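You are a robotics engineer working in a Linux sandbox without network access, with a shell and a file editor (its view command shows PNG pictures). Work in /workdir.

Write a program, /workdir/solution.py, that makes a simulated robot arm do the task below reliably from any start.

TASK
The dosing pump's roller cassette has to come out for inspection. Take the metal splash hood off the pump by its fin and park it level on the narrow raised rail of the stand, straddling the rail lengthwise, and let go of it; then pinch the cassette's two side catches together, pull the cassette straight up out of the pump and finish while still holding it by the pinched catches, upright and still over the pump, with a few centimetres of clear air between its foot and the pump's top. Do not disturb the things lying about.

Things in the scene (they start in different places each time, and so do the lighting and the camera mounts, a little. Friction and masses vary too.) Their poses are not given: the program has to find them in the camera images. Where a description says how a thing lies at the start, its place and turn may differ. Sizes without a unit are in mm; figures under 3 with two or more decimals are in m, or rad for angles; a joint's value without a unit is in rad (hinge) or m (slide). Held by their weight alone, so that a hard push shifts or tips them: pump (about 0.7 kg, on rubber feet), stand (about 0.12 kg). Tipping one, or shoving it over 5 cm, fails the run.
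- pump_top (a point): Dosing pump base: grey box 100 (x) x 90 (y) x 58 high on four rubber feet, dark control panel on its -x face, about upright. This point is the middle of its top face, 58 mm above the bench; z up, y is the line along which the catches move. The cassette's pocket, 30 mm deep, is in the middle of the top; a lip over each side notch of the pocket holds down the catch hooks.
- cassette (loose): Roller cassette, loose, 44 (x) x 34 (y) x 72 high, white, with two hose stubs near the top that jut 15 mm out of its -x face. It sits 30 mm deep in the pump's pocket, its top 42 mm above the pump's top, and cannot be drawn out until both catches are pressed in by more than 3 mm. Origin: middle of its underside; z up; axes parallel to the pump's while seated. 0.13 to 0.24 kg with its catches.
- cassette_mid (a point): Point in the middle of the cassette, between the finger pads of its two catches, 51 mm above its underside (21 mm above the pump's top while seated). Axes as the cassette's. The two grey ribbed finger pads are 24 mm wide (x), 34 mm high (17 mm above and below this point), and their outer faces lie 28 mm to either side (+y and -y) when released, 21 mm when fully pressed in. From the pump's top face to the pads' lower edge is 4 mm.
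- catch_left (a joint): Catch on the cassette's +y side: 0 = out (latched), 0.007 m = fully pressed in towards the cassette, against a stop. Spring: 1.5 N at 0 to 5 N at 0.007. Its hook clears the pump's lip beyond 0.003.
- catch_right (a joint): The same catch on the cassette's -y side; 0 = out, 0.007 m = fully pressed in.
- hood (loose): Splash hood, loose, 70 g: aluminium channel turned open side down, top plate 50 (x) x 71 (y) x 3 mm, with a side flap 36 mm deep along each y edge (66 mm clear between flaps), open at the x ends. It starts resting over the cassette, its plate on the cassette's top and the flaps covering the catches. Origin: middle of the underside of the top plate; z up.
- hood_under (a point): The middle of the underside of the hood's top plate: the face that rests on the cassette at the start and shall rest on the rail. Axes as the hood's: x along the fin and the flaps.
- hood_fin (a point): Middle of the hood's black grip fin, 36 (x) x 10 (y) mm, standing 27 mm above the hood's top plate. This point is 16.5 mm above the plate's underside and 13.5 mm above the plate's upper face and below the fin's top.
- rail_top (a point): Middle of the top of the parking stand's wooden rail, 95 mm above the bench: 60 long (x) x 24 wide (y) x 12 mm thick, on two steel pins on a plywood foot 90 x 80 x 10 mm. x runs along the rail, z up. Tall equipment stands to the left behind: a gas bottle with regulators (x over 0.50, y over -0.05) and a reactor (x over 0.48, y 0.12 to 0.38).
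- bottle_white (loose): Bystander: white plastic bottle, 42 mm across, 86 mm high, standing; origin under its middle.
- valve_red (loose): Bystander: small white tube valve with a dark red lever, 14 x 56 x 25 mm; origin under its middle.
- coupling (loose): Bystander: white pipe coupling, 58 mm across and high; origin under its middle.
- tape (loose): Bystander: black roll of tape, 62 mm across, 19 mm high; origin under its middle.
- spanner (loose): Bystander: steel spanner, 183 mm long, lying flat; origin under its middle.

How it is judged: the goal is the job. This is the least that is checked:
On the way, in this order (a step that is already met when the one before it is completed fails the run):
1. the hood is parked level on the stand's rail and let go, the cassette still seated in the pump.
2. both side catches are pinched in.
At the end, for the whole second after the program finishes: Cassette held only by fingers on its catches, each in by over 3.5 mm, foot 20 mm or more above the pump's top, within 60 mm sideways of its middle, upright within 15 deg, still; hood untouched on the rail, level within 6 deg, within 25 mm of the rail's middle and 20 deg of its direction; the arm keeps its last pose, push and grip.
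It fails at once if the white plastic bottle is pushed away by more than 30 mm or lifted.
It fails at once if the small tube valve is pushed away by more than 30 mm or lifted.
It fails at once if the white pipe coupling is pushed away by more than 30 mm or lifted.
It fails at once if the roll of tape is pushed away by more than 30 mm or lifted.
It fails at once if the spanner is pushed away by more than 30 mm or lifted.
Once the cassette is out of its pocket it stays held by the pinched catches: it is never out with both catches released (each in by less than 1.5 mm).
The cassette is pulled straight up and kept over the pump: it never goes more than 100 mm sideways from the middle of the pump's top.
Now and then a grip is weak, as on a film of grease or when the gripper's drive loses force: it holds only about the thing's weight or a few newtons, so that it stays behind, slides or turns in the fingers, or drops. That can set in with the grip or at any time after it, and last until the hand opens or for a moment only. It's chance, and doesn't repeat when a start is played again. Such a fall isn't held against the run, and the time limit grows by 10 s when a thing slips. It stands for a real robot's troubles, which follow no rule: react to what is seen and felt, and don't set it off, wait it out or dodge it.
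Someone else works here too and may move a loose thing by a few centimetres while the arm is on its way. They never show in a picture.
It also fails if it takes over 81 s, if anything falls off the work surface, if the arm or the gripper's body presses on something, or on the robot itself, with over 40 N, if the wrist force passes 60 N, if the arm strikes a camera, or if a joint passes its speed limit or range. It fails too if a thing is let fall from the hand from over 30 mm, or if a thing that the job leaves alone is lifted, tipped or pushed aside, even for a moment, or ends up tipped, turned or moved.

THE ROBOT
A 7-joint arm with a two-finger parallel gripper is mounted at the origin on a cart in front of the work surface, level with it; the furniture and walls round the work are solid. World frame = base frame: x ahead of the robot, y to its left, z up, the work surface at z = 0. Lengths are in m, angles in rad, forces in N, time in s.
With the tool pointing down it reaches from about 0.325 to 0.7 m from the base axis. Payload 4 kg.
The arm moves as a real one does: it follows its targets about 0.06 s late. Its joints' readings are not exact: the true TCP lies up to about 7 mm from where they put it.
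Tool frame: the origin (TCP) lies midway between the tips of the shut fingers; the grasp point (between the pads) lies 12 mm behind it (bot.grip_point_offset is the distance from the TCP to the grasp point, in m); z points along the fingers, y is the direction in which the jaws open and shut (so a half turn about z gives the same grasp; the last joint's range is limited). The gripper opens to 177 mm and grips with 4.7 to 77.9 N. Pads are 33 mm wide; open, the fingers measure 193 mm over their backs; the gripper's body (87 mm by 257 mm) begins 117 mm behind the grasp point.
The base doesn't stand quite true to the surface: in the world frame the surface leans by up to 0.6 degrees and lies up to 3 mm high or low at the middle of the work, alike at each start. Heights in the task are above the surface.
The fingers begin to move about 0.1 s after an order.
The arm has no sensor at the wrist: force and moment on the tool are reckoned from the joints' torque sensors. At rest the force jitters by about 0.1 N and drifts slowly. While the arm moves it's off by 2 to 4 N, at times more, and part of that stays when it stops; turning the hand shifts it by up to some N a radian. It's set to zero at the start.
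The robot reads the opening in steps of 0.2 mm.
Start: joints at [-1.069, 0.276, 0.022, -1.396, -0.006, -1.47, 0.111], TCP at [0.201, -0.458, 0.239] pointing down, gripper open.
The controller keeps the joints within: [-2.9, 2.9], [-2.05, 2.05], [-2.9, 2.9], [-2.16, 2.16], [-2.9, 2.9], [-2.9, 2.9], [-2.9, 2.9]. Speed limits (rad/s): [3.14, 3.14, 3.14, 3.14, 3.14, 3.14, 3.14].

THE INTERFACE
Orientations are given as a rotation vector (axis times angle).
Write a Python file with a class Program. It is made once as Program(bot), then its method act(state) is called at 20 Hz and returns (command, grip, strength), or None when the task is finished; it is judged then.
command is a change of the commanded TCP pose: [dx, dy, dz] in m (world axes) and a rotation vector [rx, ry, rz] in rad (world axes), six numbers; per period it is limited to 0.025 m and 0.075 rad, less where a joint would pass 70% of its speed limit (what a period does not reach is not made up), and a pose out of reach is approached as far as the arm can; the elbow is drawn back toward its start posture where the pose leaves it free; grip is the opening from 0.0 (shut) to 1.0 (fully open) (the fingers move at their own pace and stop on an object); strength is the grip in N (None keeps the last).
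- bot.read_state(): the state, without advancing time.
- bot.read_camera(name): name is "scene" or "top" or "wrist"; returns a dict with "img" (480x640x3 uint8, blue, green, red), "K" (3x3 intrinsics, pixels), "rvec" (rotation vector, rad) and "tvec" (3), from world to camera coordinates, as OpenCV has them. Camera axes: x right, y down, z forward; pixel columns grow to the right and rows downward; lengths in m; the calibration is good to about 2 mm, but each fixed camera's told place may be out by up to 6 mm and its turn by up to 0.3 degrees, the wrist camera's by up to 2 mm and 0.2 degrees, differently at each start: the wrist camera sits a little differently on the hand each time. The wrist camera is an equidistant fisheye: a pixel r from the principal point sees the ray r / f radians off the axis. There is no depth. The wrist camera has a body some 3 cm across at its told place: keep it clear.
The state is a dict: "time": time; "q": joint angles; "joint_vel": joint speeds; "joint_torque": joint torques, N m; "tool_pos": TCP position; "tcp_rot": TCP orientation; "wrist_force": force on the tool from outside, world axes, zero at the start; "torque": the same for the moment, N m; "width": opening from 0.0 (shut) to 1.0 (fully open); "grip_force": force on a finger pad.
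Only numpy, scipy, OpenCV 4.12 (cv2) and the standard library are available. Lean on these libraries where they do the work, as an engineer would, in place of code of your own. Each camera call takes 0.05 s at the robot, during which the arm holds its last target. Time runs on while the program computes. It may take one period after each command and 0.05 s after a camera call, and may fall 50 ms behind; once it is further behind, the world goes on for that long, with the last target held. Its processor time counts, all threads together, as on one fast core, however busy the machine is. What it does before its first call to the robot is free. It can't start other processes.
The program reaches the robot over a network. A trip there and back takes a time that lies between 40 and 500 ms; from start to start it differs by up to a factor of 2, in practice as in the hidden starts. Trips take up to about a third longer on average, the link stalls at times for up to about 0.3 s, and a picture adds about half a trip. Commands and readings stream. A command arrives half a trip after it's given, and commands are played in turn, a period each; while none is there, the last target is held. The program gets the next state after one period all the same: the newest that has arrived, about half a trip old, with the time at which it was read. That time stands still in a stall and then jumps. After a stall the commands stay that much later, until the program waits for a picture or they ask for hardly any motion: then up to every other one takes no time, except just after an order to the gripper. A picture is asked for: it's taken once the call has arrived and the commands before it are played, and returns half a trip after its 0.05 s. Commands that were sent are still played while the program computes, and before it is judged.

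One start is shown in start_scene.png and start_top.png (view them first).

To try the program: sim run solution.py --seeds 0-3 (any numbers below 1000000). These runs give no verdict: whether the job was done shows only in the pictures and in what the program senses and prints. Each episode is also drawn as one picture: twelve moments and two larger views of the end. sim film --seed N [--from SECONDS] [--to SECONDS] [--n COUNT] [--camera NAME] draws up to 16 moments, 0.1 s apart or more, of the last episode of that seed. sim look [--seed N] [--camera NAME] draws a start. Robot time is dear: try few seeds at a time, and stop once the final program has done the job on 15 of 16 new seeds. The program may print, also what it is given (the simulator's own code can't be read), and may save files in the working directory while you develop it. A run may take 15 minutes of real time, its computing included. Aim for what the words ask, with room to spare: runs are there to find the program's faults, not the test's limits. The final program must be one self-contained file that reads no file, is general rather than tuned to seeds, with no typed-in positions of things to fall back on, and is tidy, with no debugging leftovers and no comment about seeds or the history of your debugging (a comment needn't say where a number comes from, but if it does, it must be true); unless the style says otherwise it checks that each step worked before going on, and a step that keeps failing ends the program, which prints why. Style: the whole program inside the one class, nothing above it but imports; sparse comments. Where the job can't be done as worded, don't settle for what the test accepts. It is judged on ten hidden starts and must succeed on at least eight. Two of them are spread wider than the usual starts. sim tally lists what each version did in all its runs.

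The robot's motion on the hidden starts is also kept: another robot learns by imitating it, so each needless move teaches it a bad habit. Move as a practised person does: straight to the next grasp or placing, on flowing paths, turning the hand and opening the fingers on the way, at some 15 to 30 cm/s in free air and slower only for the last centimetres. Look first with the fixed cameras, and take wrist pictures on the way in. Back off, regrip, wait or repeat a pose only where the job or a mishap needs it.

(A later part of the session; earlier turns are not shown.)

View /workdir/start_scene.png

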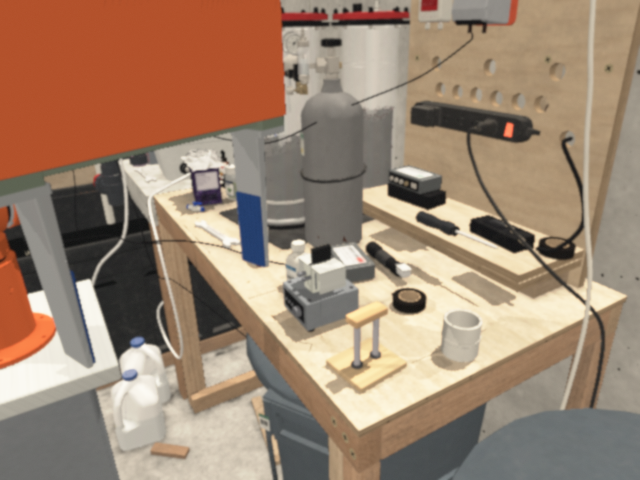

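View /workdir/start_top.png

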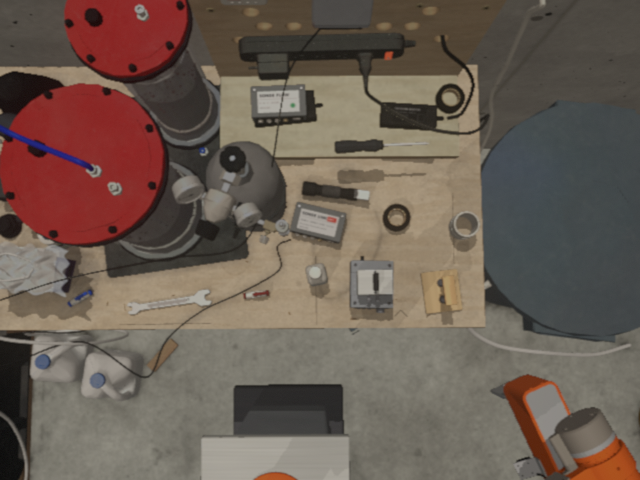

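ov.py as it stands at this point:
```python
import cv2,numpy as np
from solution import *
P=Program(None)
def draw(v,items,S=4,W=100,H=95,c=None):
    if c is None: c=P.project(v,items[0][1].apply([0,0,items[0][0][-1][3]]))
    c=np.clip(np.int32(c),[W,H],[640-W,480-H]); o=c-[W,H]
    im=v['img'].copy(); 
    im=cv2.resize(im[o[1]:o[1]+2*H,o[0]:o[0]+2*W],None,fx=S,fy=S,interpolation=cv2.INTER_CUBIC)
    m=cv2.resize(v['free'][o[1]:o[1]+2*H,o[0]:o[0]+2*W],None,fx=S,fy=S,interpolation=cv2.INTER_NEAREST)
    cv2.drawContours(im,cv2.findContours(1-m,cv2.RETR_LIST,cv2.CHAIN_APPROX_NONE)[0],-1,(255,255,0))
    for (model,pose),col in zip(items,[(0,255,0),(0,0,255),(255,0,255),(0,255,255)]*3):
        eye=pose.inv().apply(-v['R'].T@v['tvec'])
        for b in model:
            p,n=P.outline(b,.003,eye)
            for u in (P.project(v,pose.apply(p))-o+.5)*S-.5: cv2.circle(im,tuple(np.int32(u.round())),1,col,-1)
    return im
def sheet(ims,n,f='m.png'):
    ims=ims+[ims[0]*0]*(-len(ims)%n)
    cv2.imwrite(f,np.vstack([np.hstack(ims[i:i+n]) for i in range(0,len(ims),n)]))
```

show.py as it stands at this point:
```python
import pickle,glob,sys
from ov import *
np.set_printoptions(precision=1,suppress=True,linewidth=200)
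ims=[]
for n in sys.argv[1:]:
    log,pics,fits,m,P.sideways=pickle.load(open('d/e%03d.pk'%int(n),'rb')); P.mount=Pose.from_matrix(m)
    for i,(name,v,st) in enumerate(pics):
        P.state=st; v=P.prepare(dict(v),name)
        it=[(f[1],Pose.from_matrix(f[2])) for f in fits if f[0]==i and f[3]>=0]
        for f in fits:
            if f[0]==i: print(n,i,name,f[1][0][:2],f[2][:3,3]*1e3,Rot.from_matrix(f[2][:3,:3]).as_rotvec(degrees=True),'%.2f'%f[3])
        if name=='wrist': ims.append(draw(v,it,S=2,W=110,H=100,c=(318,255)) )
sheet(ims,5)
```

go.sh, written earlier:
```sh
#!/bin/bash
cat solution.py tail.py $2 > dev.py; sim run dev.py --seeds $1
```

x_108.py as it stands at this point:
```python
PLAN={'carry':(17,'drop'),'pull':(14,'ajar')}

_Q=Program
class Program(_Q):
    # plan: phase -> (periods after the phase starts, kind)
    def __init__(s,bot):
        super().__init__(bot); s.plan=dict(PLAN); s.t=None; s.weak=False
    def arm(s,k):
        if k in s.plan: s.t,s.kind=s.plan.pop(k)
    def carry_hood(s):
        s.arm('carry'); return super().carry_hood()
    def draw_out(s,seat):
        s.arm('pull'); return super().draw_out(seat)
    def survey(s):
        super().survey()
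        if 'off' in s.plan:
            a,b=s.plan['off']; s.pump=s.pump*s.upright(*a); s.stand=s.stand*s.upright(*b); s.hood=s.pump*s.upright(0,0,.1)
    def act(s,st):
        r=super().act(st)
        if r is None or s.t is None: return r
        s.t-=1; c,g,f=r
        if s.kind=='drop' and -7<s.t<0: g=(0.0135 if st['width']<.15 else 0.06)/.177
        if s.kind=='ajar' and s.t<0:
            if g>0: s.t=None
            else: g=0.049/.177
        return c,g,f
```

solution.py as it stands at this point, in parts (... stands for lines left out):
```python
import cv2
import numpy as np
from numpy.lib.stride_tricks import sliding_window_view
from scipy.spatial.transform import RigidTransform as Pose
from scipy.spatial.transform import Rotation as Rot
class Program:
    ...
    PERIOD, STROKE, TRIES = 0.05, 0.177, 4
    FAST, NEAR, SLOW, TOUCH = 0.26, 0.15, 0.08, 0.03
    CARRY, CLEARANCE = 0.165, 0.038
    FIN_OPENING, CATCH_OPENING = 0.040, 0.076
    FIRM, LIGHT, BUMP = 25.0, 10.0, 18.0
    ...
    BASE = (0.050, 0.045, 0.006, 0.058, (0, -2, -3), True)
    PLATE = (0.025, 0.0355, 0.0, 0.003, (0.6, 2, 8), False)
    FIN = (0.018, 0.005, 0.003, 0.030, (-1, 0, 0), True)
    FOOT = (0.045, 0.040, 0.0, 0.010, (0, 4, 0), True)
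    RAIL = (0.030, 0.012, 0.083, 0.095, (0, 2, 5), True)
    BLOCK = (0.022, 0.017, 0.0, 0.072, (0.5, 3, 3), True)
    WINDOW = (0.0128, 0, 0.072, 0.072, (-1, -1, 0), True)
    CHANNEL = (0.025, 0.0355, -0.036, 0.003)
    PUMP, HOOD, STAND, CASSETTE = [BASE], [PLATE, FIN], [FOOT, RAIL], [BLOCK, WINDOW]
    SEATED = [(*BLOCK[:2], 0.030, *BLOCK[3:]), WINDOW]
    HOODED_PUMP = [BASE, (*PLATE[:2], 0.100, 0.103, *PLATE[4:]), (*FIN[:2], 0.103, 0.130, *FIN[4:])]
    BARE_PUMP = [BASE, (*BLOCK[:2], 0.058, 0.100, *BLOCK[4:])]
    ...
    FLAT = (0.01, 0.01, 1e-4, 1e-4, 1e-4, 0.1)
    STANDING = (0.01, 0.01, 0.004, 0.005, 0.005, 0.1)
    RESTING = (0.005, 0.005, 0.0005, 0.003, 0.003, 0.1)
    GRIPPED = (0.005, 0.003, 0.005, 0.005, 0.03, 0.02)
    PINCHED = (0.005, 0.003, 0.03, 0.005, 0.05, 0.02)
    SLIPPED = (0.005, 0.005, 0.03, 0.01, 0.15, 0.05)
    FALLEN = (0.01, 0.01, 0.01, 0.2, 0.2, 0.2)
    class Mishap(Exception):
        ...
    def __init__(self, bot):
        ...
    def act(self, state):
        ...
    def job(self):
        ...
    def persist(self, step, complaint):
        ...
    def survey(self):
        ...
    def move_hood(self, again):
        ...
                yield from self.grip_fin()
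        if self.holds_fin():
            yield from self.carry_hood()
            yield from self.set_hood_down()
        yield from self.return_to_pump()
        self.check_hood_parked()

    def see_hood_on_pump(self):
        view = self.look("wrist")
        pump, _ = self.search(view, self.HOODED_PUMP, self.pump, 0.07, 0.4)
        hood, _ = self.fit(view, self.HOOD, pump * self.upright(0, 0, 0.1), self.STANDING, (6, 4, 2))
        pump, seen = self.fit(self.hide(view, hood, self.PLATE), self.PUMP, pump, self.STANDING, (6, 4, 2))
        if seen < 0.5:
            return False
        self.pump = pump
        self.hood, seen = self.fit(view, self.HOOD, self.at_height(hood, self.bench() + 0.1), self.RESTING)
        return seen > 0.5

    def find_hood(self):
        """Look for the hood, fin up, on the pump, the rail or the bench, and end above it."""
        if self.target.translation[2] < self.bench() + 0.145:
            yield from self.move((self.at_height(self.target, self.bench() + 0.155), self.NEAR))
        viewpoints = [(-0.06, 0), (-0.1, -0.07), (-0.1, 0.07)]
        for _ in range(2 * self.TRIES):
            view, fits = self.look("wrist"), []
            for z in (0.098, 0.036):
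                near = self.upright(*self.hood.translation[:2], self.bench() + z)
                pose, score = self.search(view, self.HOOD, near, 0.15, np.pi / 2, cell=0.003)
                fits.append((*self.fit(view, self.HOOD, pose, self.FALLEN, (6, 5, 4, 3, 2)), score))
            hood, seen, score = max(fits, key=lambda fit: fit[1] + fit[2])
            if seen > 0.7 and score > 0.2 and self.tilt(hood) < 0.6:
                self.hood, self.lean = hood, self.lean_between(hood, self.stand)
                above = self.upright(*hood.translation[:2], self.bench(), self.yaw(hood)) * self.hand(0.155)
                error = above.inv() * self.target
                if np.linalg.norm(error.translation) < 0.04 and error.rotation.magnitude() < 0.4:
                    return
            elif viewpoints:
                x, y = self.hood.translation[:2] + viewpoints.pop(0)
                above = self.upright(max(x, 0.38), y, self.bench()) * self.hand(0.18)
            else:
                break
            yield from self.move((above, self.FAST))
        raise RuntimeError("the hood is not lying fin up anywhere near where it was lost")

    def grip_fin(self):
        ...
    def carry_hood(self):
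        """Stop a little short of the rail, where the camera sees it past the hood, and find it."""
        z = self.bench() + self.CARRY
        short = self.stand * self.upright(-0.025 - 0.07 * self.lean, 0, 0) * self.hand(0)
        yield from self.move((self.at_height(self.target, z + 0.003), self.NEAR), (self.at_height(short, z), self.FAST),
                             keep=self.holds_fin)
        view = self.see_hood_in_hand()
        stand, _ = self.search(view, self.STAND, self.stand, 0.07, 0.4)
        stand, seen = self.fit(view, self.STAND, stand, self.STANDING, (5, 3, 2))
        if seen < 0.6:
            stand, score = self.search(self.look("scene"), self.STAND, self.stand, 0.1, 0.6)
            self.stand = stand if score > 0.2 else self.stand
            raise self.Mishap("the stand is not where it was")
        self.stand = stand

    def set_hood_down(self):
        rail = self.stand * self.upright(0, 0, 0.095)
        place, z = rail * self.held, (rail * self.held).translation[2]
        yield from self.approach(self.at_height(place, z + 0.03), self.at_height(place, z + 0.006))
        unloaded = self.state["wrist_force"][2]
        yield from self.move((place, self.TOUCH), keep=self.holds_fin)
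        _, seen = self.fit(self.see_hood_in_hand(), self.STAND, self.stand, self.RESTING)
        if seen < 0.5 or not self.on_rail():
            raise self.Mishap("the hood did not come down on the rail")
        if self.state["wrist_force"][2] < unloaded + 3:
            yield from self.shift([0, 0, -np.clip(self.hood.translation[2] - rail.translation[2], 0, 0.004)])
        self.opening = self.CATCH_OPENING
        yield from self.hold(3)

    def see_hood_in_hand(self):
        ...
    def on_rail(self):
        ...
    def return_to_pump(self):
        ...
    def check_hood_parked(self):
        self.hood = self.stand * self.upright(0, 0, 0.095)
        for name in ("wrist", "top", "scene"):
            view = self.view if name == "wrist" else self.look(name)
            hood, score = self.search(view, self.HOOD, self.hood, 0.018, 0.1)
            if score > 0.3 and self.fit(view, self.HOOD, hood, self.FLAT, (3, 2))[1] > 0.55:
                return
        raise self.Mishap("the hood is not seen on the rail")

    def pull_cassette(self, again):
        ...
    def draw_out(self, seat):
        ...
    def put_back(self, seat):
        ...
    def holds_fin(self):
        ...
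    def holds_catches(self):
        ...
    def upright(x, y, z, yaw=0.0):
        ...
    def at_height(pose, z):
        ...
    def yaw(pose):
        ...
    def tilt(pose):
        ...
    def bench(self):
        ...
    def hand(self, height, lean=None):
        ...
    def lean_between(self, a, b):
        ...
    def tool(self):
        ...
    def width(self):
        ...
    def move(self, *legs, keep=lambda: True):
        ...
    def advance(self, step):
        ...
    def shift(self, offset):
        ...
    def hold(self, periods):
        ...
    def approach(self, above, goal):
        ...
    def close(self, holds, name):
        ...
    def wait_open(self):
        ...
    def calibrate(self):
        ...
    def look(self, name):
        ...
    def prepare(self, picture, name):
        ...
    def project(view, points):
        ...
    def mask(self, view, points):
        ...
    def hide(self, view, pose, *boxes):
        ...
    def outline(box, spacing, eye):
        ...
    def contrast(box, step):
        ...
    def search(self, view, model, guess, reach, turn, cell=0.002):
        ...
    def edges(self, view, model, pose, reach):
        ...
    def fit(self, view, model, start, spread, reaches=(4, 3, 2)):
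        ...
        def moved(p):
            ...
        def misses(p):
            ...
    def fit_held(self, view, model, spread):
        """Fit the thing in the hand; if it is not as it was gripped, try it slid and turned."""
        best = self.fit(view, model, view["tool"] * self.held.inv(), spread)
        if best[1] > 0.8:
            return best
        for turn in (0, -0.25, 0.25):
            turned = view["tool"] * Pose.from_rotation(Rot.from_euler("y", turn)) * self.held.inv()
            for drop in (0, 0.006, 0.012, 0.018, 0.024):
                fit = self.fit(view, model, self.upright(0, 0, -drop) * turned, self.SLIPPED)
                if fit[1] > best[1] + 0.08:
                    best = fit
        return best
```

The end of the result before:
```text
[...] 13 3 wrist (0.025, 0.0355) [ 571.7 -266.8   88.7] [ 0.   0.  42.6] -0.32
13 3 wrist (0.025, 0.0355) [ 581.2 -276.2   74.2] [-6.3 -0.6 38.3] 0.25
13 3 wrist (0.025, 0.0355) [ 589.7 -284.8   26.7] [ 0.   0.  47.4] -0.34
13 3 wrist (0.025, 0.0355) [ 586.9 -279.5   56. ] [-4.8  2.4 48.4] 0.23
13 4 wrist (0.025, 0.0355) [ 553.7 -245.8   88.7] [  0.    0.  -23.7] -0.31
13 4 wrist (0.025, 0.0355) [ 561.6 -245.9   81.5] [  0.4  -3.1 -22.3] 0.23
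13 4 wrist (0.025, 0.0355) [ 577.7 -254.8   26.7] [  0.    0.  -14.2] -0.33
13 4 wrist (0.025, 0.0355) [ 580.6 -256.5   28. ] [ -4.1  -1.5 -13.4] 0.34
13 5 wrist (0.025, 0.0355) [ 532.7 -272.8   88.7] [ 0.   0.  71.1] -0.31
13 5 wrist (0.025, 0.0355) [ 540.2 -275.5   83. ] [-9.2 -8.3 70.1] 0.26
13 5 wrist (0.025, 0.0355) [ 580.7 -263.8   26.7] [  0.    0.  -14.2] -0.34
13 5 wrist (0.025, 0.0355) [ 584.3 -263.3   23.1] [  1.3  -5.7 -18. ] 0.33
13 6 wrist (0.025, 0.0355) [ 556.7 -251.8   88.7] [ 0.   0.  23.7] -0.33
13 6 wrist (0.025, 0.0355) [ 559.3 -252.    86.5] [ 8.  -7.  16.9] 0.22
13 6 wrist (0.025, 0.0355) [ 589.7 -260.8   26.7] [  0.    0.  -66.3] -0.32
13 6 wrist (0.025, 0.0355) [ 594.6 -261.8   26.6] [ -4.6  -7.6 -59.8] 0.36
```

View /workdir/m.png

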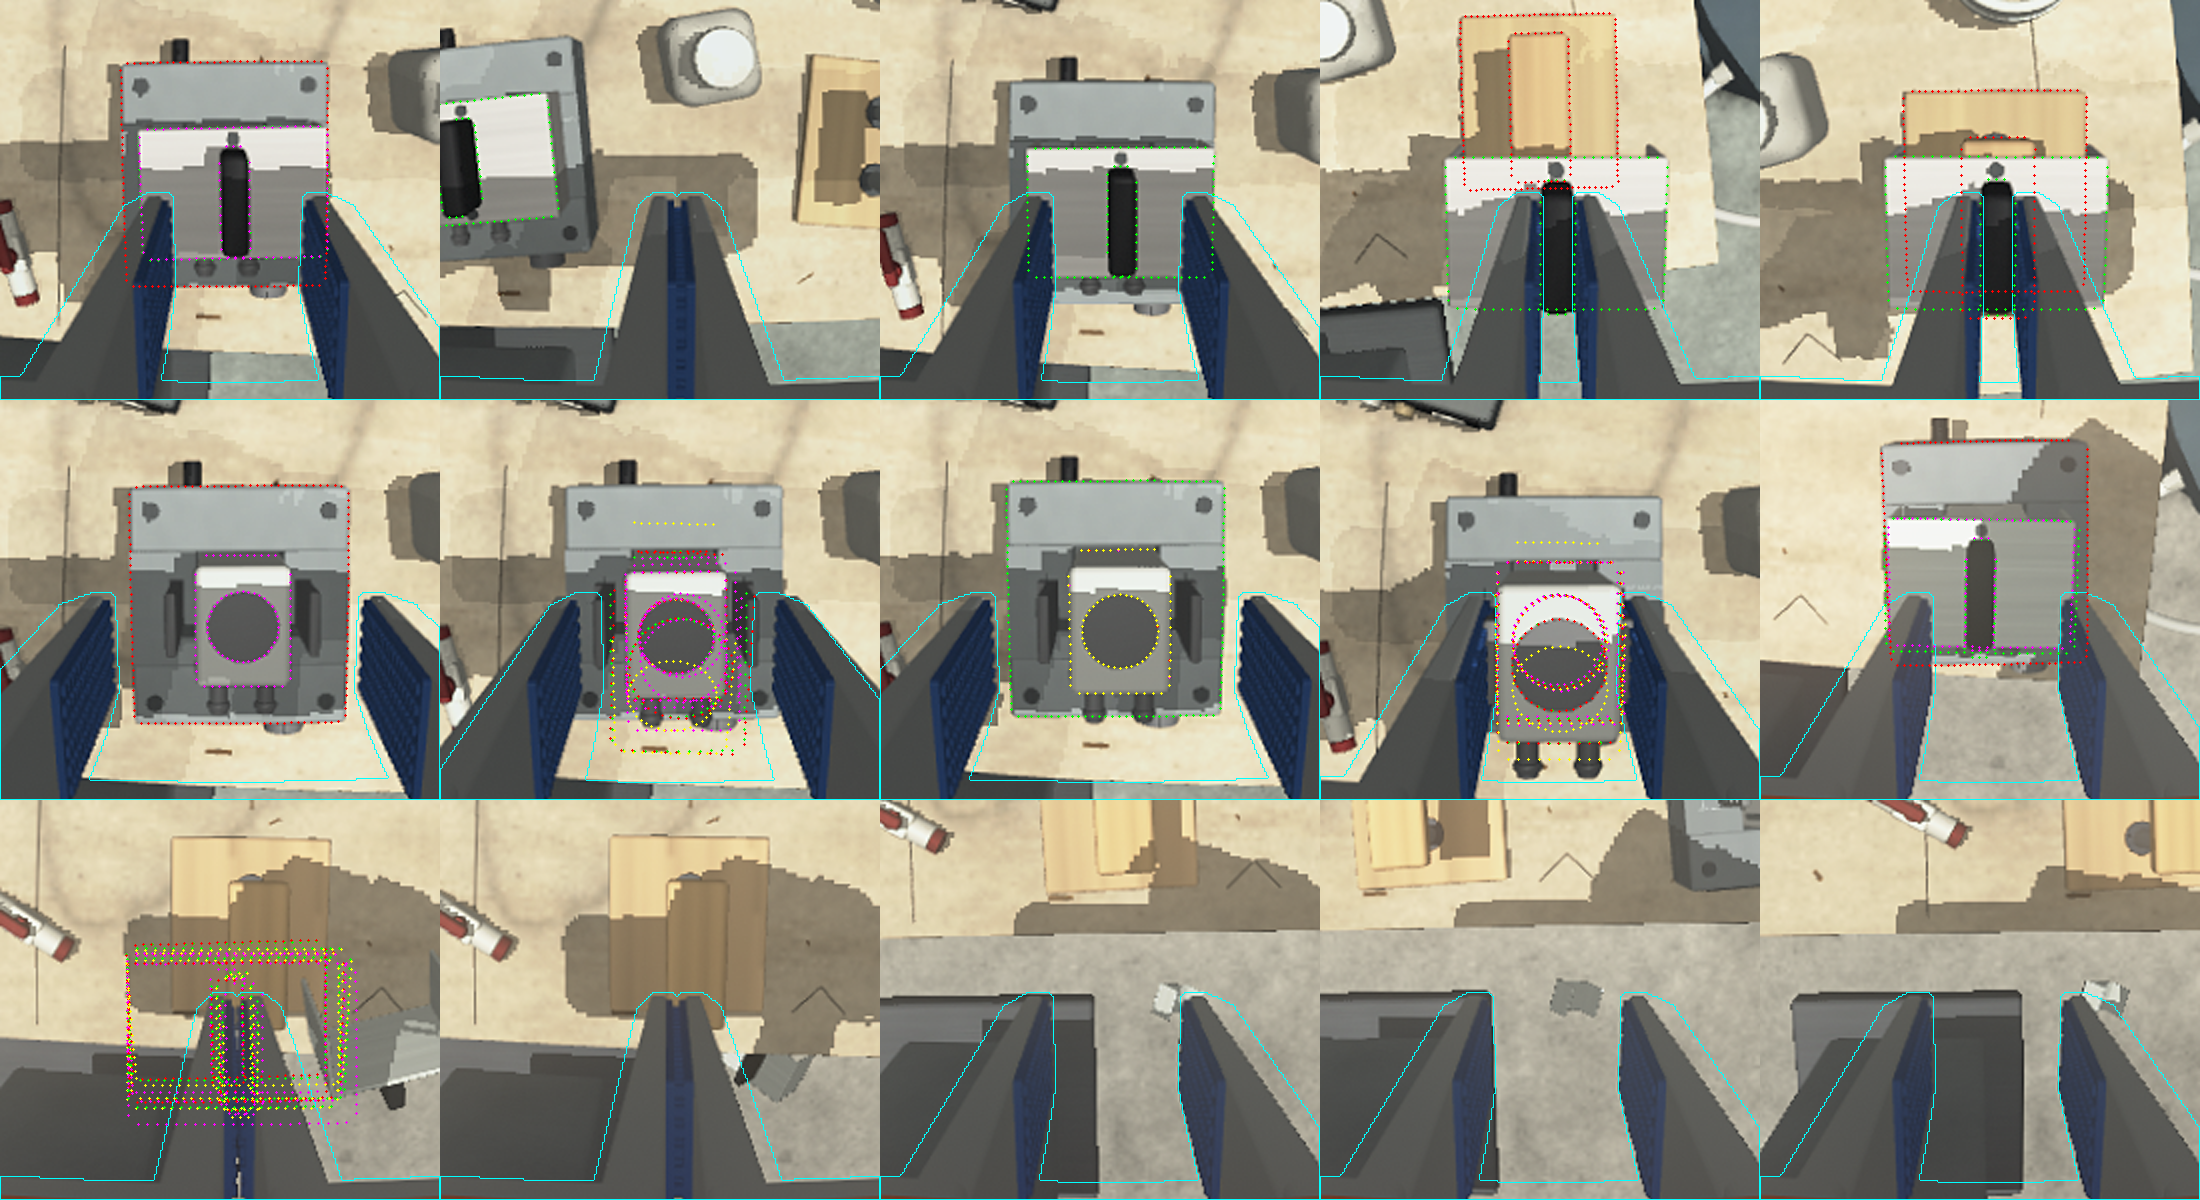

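```bash
cd /workdir; cat > a.py <<'E'
import pickle
from ov import *
log,pics,fits,m,P.sideways=pickle.load(open('d/e013.pk','rb')); P.mount=Pose.from_matrix(m)
P.state=pics[1][2]; v=P.prepare(dict(pics[1][1]),'wrist')
f=[f for f in fits if f[0]==1 and f[3]>0]
a=draw(v,[(x[1],Pose.from_matrix(x[2])) for x in f[:2]],6,70,80,(312,245))
w=dict(v,img=cv2.cvtColor(np.uint8(np.clip(128+150*v['colour']@np.float32([0,-2,-3])*.5,0,255)),cv2.COLOR_GRAY2BGR))
b=draw(w,[(x[1],Pose.from_matrix(x[2])) for x in f[:2]],6,70,80,(312,245))
sheet([a,b],2)
for n in (12,13):
  log=pickle.load(open('d/e%03d.pk'%n,'rb'))[0]; c=log[0][0]['tool_pos'].copy(); still=0
  for st,_,g in log[:-1]:
    c=c+st['cmd'][:3]; still=still+1 if np.abs(st['cmd'][:3]).max()<1e-9 else 0
    if still==7: print(n,'%.1f'%st['time'],(c*1e3).round(),((st['tool_pos']-c)*1e3).round(1),((st['tool_pos']-_)*1e3).round(1))
E
python3 a.py
```

View /workdir/m.png

```text
12 4.3 [ 491. -174.  107.] [-3.6 -2.5  1.1] [-2.4 -1.3  1.1]
12 8.7 [ 492. -174.  107.] [-2.5 -1.6  1.2] [-0.9  0.4  1.2]
12 16.5 [ 491. -171.   64.] [-3.3 -1.4  0.6] [-1.5  0.6 -2.4]
12 18.9 [ 491. -171.  132.] [-1.9 -1.8  2.2] [-0.1  0.1 -0.9]
12 21.1 [ 492. -171.   82.] [-2.  -2.   1.7] [-0.4 -0.1 -1.3]
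13 4.0 [ 461. -367.  102.] [-2.7 -0.9  0.9] [-2.2 -0.3  0.9]
```

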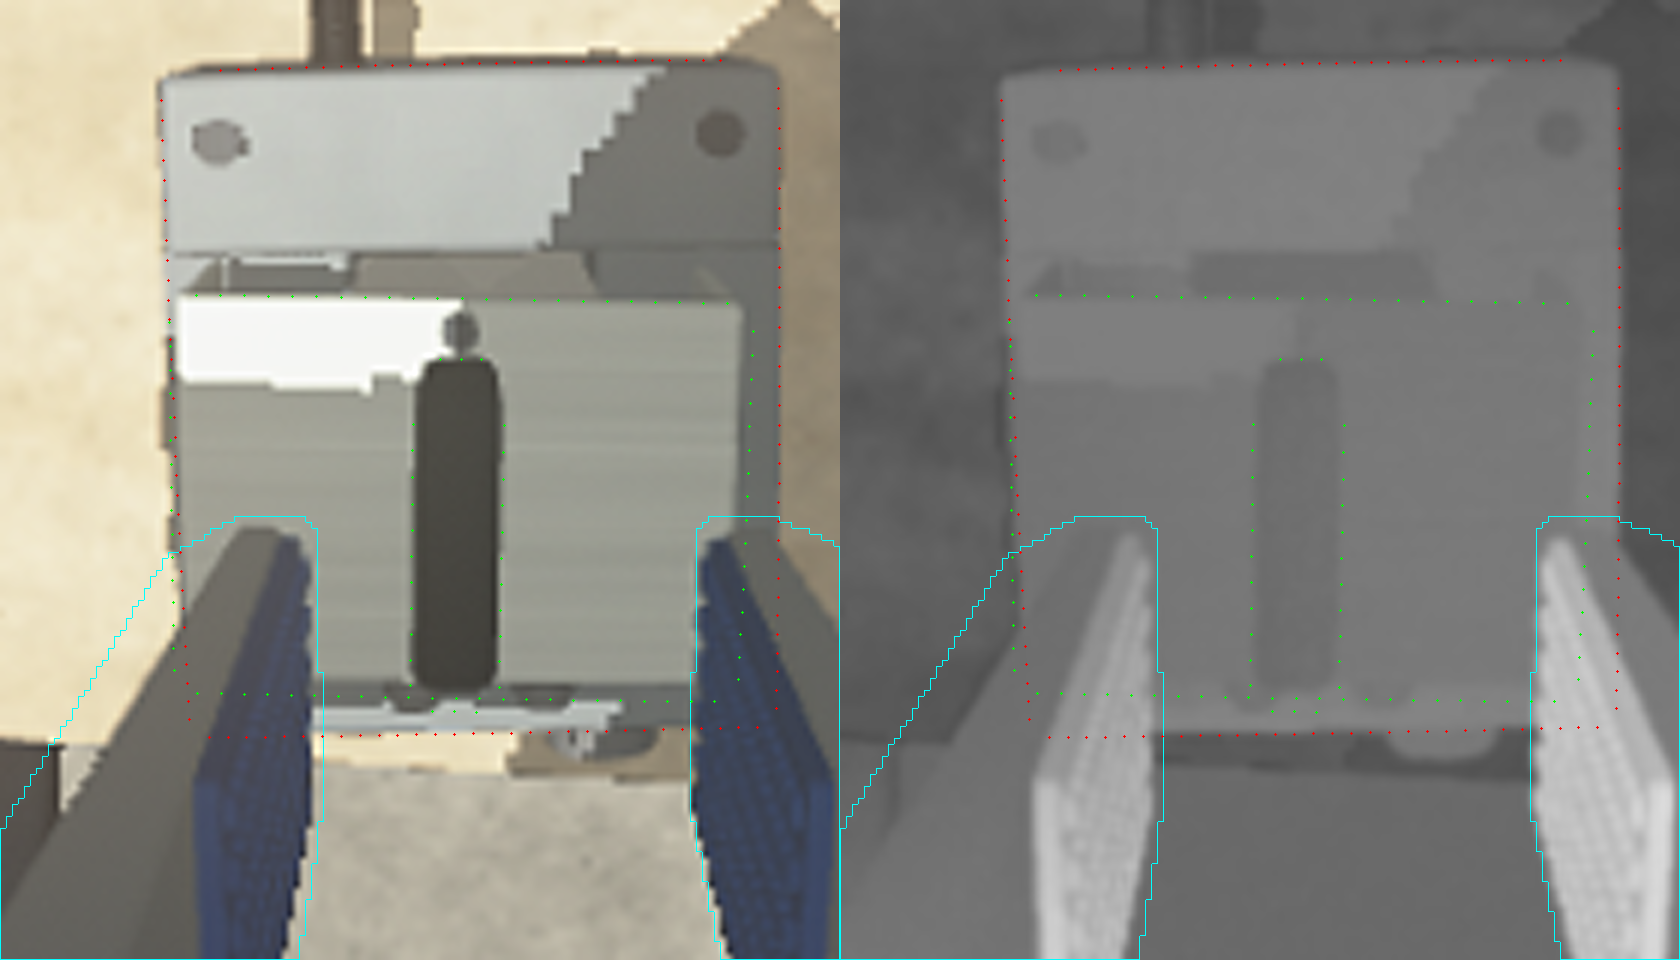

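```bash
cd /workdir; cat > a.py <<'E'
import pickle
from ov import *
np.set_printoptions(precision=1,suppress=True,linewidth=200)
for n in range(6,14):
    log,pics,fits,m,P.sideways=pickle.load(open('d/e%03d.pk'%n,'rb')); P.mount=Pose.from_matrix(m)
    def V(i):
        P.state=pics[i][2]; return P.prepare(dict(pics[i][1]),pics[i][0])
    P.pump=Pose.from_matrix([f for f in fits if f[3]>0][0][2]); P.look=lambda n:V(1); P.see_hood_on_pump(); v=V(1)
    h,q=P.fit(v,P.HOOD,P.hood,P.STANDING,(2,2)); 
    zg=[st['tool_pos'][2] for st,_,g in log if st['grip_force']>20][0]
    k=4 if n==12 else 2; w=V(k); f=[f for f in fits if f[0]==k and f[3]>0][0]; hh,q2=P.fit(w,P.HOOD,Pose.from_matrix(f[2]),(.01,.01,.02,.005,.01,.02))
    ref=zg-(w['tool'].translation[2]-hh.translation[2])-.1
    # is a bare rail mistaken for a parked hood?
    st=Pose.from_matrix([f for f in fits if f[3]>0 and f[1][0][0]==.045][-1][2]); o=[]
    for i in (0,1):
        v=V(i); p,sc=P.search(v,P.HOOD,st*P.upright(0,0,.095),.018,.1); o+=[round(float(sc),2),round(P.fit(v,P.HOOD,p,P.FLAT,(3,2))[1],2)]
    print(n,np.array([P.bench(),h.translation[2]-.1,ref])*1e3,'%.2f %.2f'%(q,q2),'bare',np.array(o)*100)
import glob
for f in sorted(glob.glob('d/s*.pk')):
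    d=pickle.load(open(f,'rb')); t=P.prepare(d['top'],'top'); s=P.prepare(d['scene'],'scene')
    st,_=P.search(t,P.STAND,P.upright(.52,-.2,0),(.18,.28),.8,.003); pu,_=P.search(t,P.HOODED_PUMP,P.upright(.52,-.2,0),(.18,.28),.8,.003)
    a,sc=P.search(s,P.STAND,st*P.upright(.03,.02,0),.1,.6); h,hs=P.search(s,P.HOOD,pu*P.upright(0,0,.1),.018,.1); b,bs=P.search(s,P.HOOD,st*P.upright(0,0,.095),.018,.1)
    print('scene stand err',(a.translation-st.translation)*1e3,round(P.yaw(a)-P.yaw(st),2),sc,'hood',hs,P.fit(s,P.HOOD,h,P.FLAT,(3,2))[1],'bare',bs,P.fit(s,P.HOOD,b,P.FLAT,(3,2))[1])
E
python3 a.py
```

```text
6 [-3.7 -1.6 -2.4] 0.94 0.87 bare [28. 60. 20. 33.]
7 [-2.9 -3.7 -3.8] 0.89 0.97 bare [30. 48. 14. 19.]
8 [-3.5 -5.2 -2.6] 0.87 0.95 bare [32. 49. 19. 55.]
9 [-5.5 -6.7 -5.1] 0.89 0.92 bare [20. 41. 14. 22.]
10 [-4.1 -3.4 -3.3] 0.96 1.00 bare [14. 47. 17. 41.]
11 [-5.6 -6.3 -4.4] 0.78 0.94 bare [14. 33.  0.  0.]
12 [-3.8 -2.5 -2.7] 0.97 1.00 bare [27. 50. 22. 24.]
13 [-9.3 -7.4 -4.3] 0.85 0.12 bare [24. 35. 14. 38.]
scene stand err [-2. -6.  0.] 0.0 0.5921901 hood 0.3004733 0.8045977011494253 bare 0.16742441 0.46511627906976744
scene stand err [-5.2  5.5  0. ] -0.09 0.4217567 hood 0.40435517 0.6666666666666666 bare 0.3027603 0.524390243902439
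scene stand err [-8.1  0.3  0. ] 0.0 0.5590682 hood 0.3126335 0.7976190476190477 bare 0.21549802 0.4880952380952381
scene stand err [  1.5 -14.5   0. ] 0.0 0.55161977 hood 0.3342114 0.7325581395348837 bare 0.222239 0.2976190476190476
```

```bash
cd /workdir; python3 - <<'E'
s=open('solution.py').read()
a=s.index("    def see_hood_on_pump"); b=s.index("    def find_hood")
s=s[:a]+'''    def see_hood_on_pump(self):
        view = self.look("wrist")
        pump, _ = self.search(view, self.HOODED_PUMP, self.pump, 0.07, 0.4)
        hood = pump * self.upright(0, 0, 0.1)
        pump, pump_seen = self.fit(self.hide(view, hood, self.PLATE), self.PUMP, pump, self.STANDING, (6, 4, 2))
        hood, _ = self.fit(view, self.HOOD, self.at_height(hood, pump.translation[2] + 0.1), self.RESTING, (6, 4, 2))
        hood, hood_seen = self.fit(view, self.HOOD, hood, self.STANDING, (2, 2))
        if min(pump_seen, hood_seen) < 0.5:
            return False
        self.pump = self.at_height(pump, (pump.translation[2] + hood.translation[2] - 0.1) / 2)
        self.hood, _ = self.fit(view, self.HOOD, self.at_height(hood, self.bench() + 0.1), self.RESTING, (2, 2))
        return True

'''+s[b:]
s=s.replace('''        short = self.stand * self.upright(-0.025 - 0.07 * self.lean, 0, 0) * self.hand(0)
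''','''        side = np.sign((self.stand.inv() * self.target).translation[1])
        short = self.stand * self.upright(0, 0.055 * side, 0) * self.hand(0)
''').replace("where the camera sees it past the hood","where the camera sees it beside the hood")
s=s.replace("self.at_height(place, z + 0.03),","self.at_height(place, z + 0.047),")
s=s.replace("if score > 0.3 and self.fit(view, self.HOOD, hood, self.FLAT, (3, 2))[1] > 0.55:","if score + self.fit(view, self.HOOD, hood, self.FLAT, (3, 2))[1] > 1:")
s=s.replace("if best[1] > 0.8:","if best[1] > 0.7:")
open('solution.py','w').write(s)
E
t(){ (echo "PLAN=$2"; cat inj.py) > x_$1.py; ./go.sh $1 x_$1.py; }
t 109 "{'carry':(17,'drop'),'pull':(14,'ajar')}"; t 112 "{'off':((.02,.035,0,.15),(.02,-.035,0,-.2))}"; t 132 "{'carry':(19,'drop'),'pull':(2,'drop')}"
```

```text
seed 109: ran (28.42 s, 0.63 s of it while the program computed)
  peaks (forces smoothed over 0.04 s; joint_speed as a share of its limit): {'wrist_N': 8.3, 'joint_speed': 0.34}
  printed:
    Mishap: the hood slipped out of the fingers
    Mishap: the grip on the catches did not hold
    saved 14 lean 0.03 q4 -1.62 twwwwwwwtwww
seed 109 drawn, picture: /workdir/pics/film_15_109.png
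1 run
seed 112: ran (15.08 s, 0.28 s of it while the program computed)
  peaks (forces smoothed over 0.04 s; joint_speed as a share of its limit): {'wrist_N': 8.44, 'joint_speed': 0.64}
  printed:
    saved 15 lean 0.20 q4 -2.03 twwwww
seed 112 drawn, picture: /workdir/pics/film_16_112.png
1 run
seed 132: ran (16.27 s, 1.3 s of it while the program computed)
  peaks (forces smoothed over 0.04 s; joint_speed as a share of its limit): {'wrist_N': 3.48, 'joint_speed': 0.27}
  printed:
    Mishap: the stand is not where it was
    Mishap: the hood slipped out of the fingers
    Mishap: the stand is not where it was
    Mishap: the stand is not where it was
    Stopped: the hood could not be parked in 4 tries
    saved 16 lean 0.00 q4 -1.78 twwswwwwsws
seed 132 drawn, picture: /workdir/pics/film_17_132.png
1 run
```

View /workdir/pics/film_15_109.png

View /workdir/pics/film_17_132.png

```bash
cd /workdir; python3 show.py 15 16 | grep -v ' 0\.[0-3].$'
```

View /workdir/m.png

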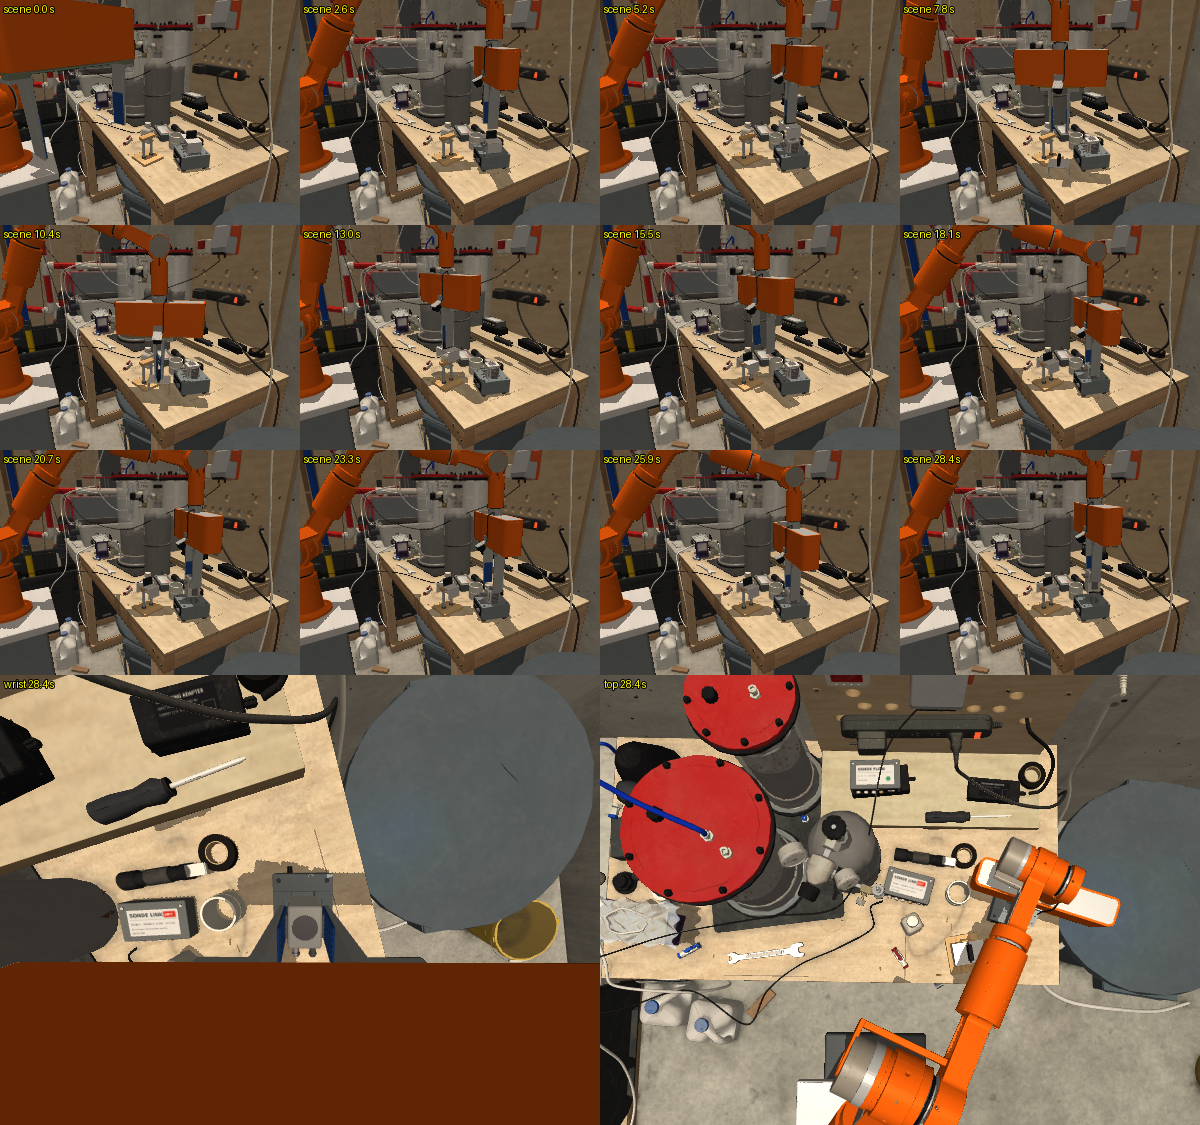

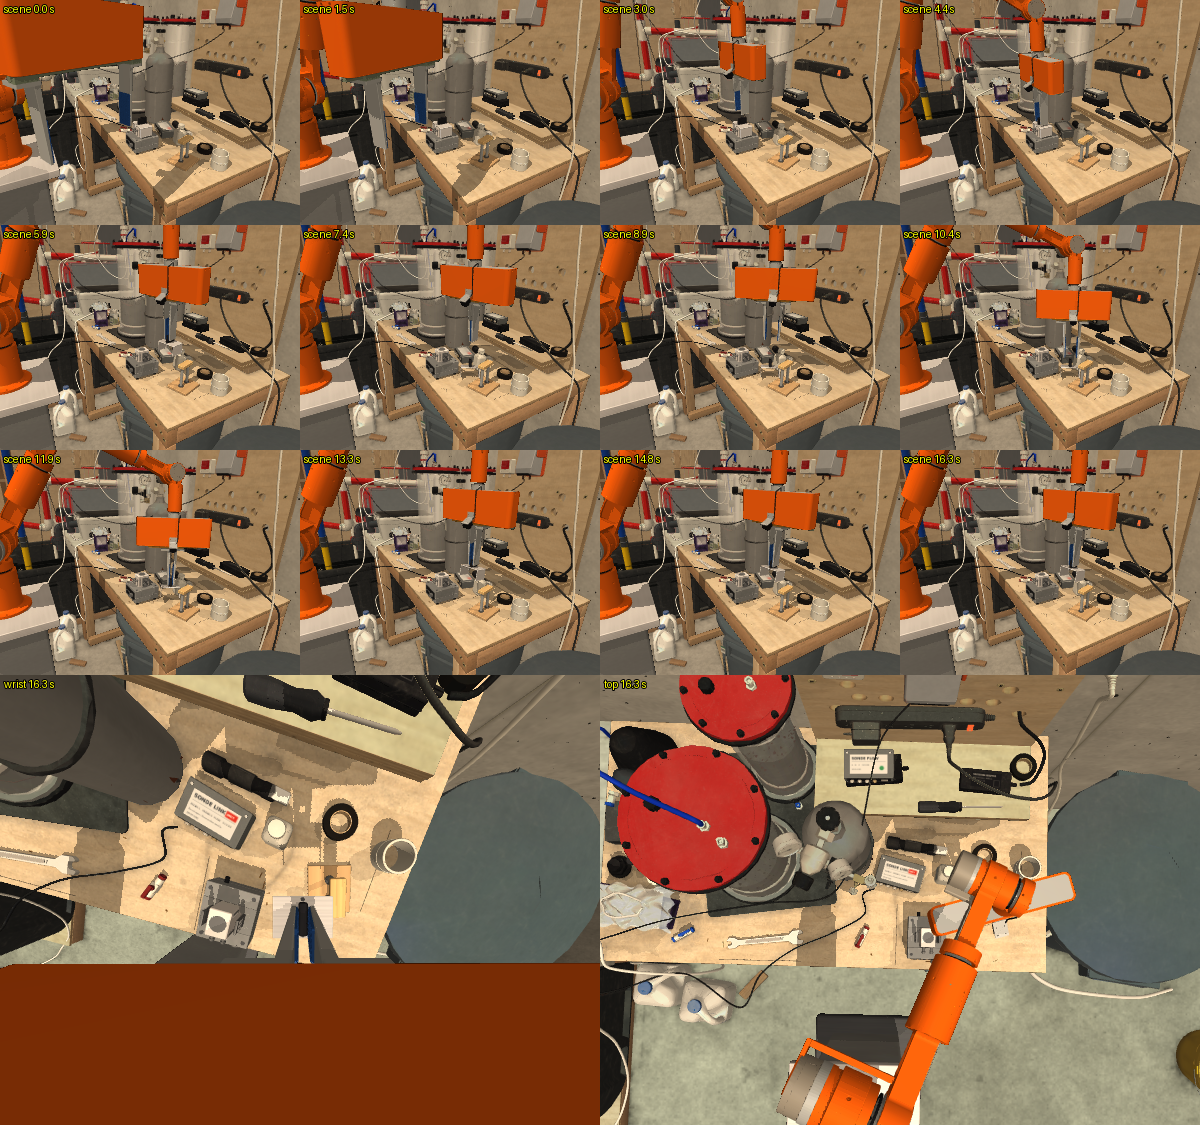

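```text
15 0 top (0.05, 0.045) [ 544. -356.    0.] [ 0.   0.  13.8] -0.62
15 0 top (0.045, 0.04) [ 490. -125.    0.] [  0.    0.  -13.8] -0.62
15 0 top (0.05, 0.045) [ 543.5 -358.8   -0. ] [-0.   0.  13.7] 0.76
15 0 top (0.045, 0.04) [ 490.1 -125.1   -0. ] [  0.   -0.  -14.8] 1.00
15 1 wrist (0.05, 0.045) [ 550.6 -362.1   -0. ] [ 0.   0.  13.1] -0.20
15 1 wrist (0.05, 0.045) [ 550.2 -363.8   -5.5] [-0.  -0.  14.6] 0.99
15 1 wrist (0.025, 0.0355) [ 549.7 -360.7   94.7] [-0.  -0.  13.5] 0.79
15 1 wrist (0.025, 0.0355) [ 549.6 -360.2   99.1] [-0. -0. 13.] 0.90
15 1 wrist (0.025, 0.0355) [ 549.6 -360.5   97. ] [-0.  -0.  13.3] 0.92
15 2 wrist (0.025, 0.0355) [ 479.7 -208.9  153.7] [  0.2  -0.5 -25.9] 0.97
15 2 wrist (0.045, 0.04) [ 494.5 -128.    -0. ] [  0.    0.  -12.5] -0.47
15 2 wrist (0.045, 0.04) [ 494.7 -127.8   -1.9] [  0.2  -0.1 -14.6] 0.96
15 3 wrist (0.025, 0.0355) [ 494.7 -128.7   95.1] [  0.2  -0.4 -14.7] 0.98
15 3 wrist (0.045, 0.04) [ 494.8 -127.1   -1.9] [  0.2  -0.1 -14.8] 0.97
15 4 wrist (0.025, 0.0355) [ 494.4 -130.1   93.1] [  0.    0.  -14.6] -0.57
15 4 wrist (0.025, 0.0355) [ 493.7 -129.4   93.1] [ -0.   -0.  -13.4] 0.68
15 4 wrist (0.05, 0.045) [ 550.2 -363.8   -3.2] [ 0.   0.  14.6] -0.57
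15 4 wrist (0.05, 0.045) [ 549.6 -364.4   -6.3] [-0.  -0.  14.7] 0.93
15 4 wrist (0.022, 0.017) [ 548.9 -364.6   21.8] [-0.  -0.  14.6] 1.00
15 5 wrist (0.022, 0.017) [ 549.8 -364.6   89.5] [ 0.  -0.5 14.4] 0.96
16 0 top (0.05, 0.045) [ 463. -167.    0.] [0. 0. 0.] -0.57
16 0 top (0.045, 0.04) [ 550. -326.    0.] [ 0.   0.  18.3] -0.42
16 0 top (0.05, 0.045) [ 463.4 -167.5   -0. ] [ 0.  -0.  -0.2] 0.78
16 0 top (0.045, 0.04) [ 549.7 -324.    -0. ] [ 0.   0.  17.5] 0.75
16 1 wrist (0.05, 0.045) [ 465.4 -161.5   -0. ] [0.  0.  4.4] -0.39
16 1 wrist (0.05, 0.045) [ 465.4 -158.1   -2.6] [0.  0.  0.6] 0.90
16 1 wrist (0.025, 0.0355) [ 464.1 -161.3   97.4] [ 0.  -0.  -0.7] 0.90
16 1 wrist (0.025, 0.0355) [ 463.8 -161.2   94.9] [ 0.  -0.  -0.7] 0.90
16 1 wrist (0.025, 0.0355) [ 464.  -161.2   96.1] [ 0.1 -0.  -0.8] 0.90
16 2 wrist (0.045, 0.04) [ 573.7 -394.    -0. ] [ 0.   0.  -0.9] -0.22
16 3 scene (0.045, 0.04) [ 543.7 -324.    -0. ] [ 0.   0.  17.5] -0.57
16 5 wrist (0.025, 0.0355) [ 553.6 -236.5   94.2] [ 0.   0.  61.6] -0.42
16 5 wrist (0.025, 0.0355) [ 559.3 -239.   113.2] [-6.6 -0.5 57.9] 0.42
16 5 wrist (0.025, 0.0355) [ 544.6 -236.5   32.2] [ 0.   0.  56.8] -0.60
16 5 wrist (0.025, 0.0355) [ 544.1 -238.2   36.4] [-7.8 16.1 57.2] 0.99
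16 6 wrist (0.025, 0.0355) [ 553.1 -223.2   94.2] [ 0.   0.  56.8] -0.40
16 6 wrist (0.025, 0.0355) [ 544.1 -238.2   32.2] [ 0.   0.  56.8] -0.52
16 6 wrist (0.025, 0.0355) [ 544.1 -237.6   37.5] [-2.9  5.1 57.5] 0.92
16 7 wrist (0.025, 0.0355) [ 527.5 -272.7  152.9] [-0.3  1.  17.2] 0.90
16 7 wrist (0.045, 0.04) [ 573.7 -392.    -0. ] [ 0.   0.  -0.9] -0.23
16 8 scene (0.045, 0.04) [ 543.7 -324.    -0. ] [ 0.   0.  17.5] -0.58
16 9 wrist (0.025, 0.0355) [ 528.1 -268.9  150.3] [-0.3  2.3 17.6] 0.92
16 9 wrist (0.045, 0.04) [ 573.7 -390.    -0. ] [ 0.   0.  -0.9] -0.23
16 10 scene (0.045, 0.04) [ 543.7 -324.    -0. ] [ 0.   0.  17.5] -0.57
```

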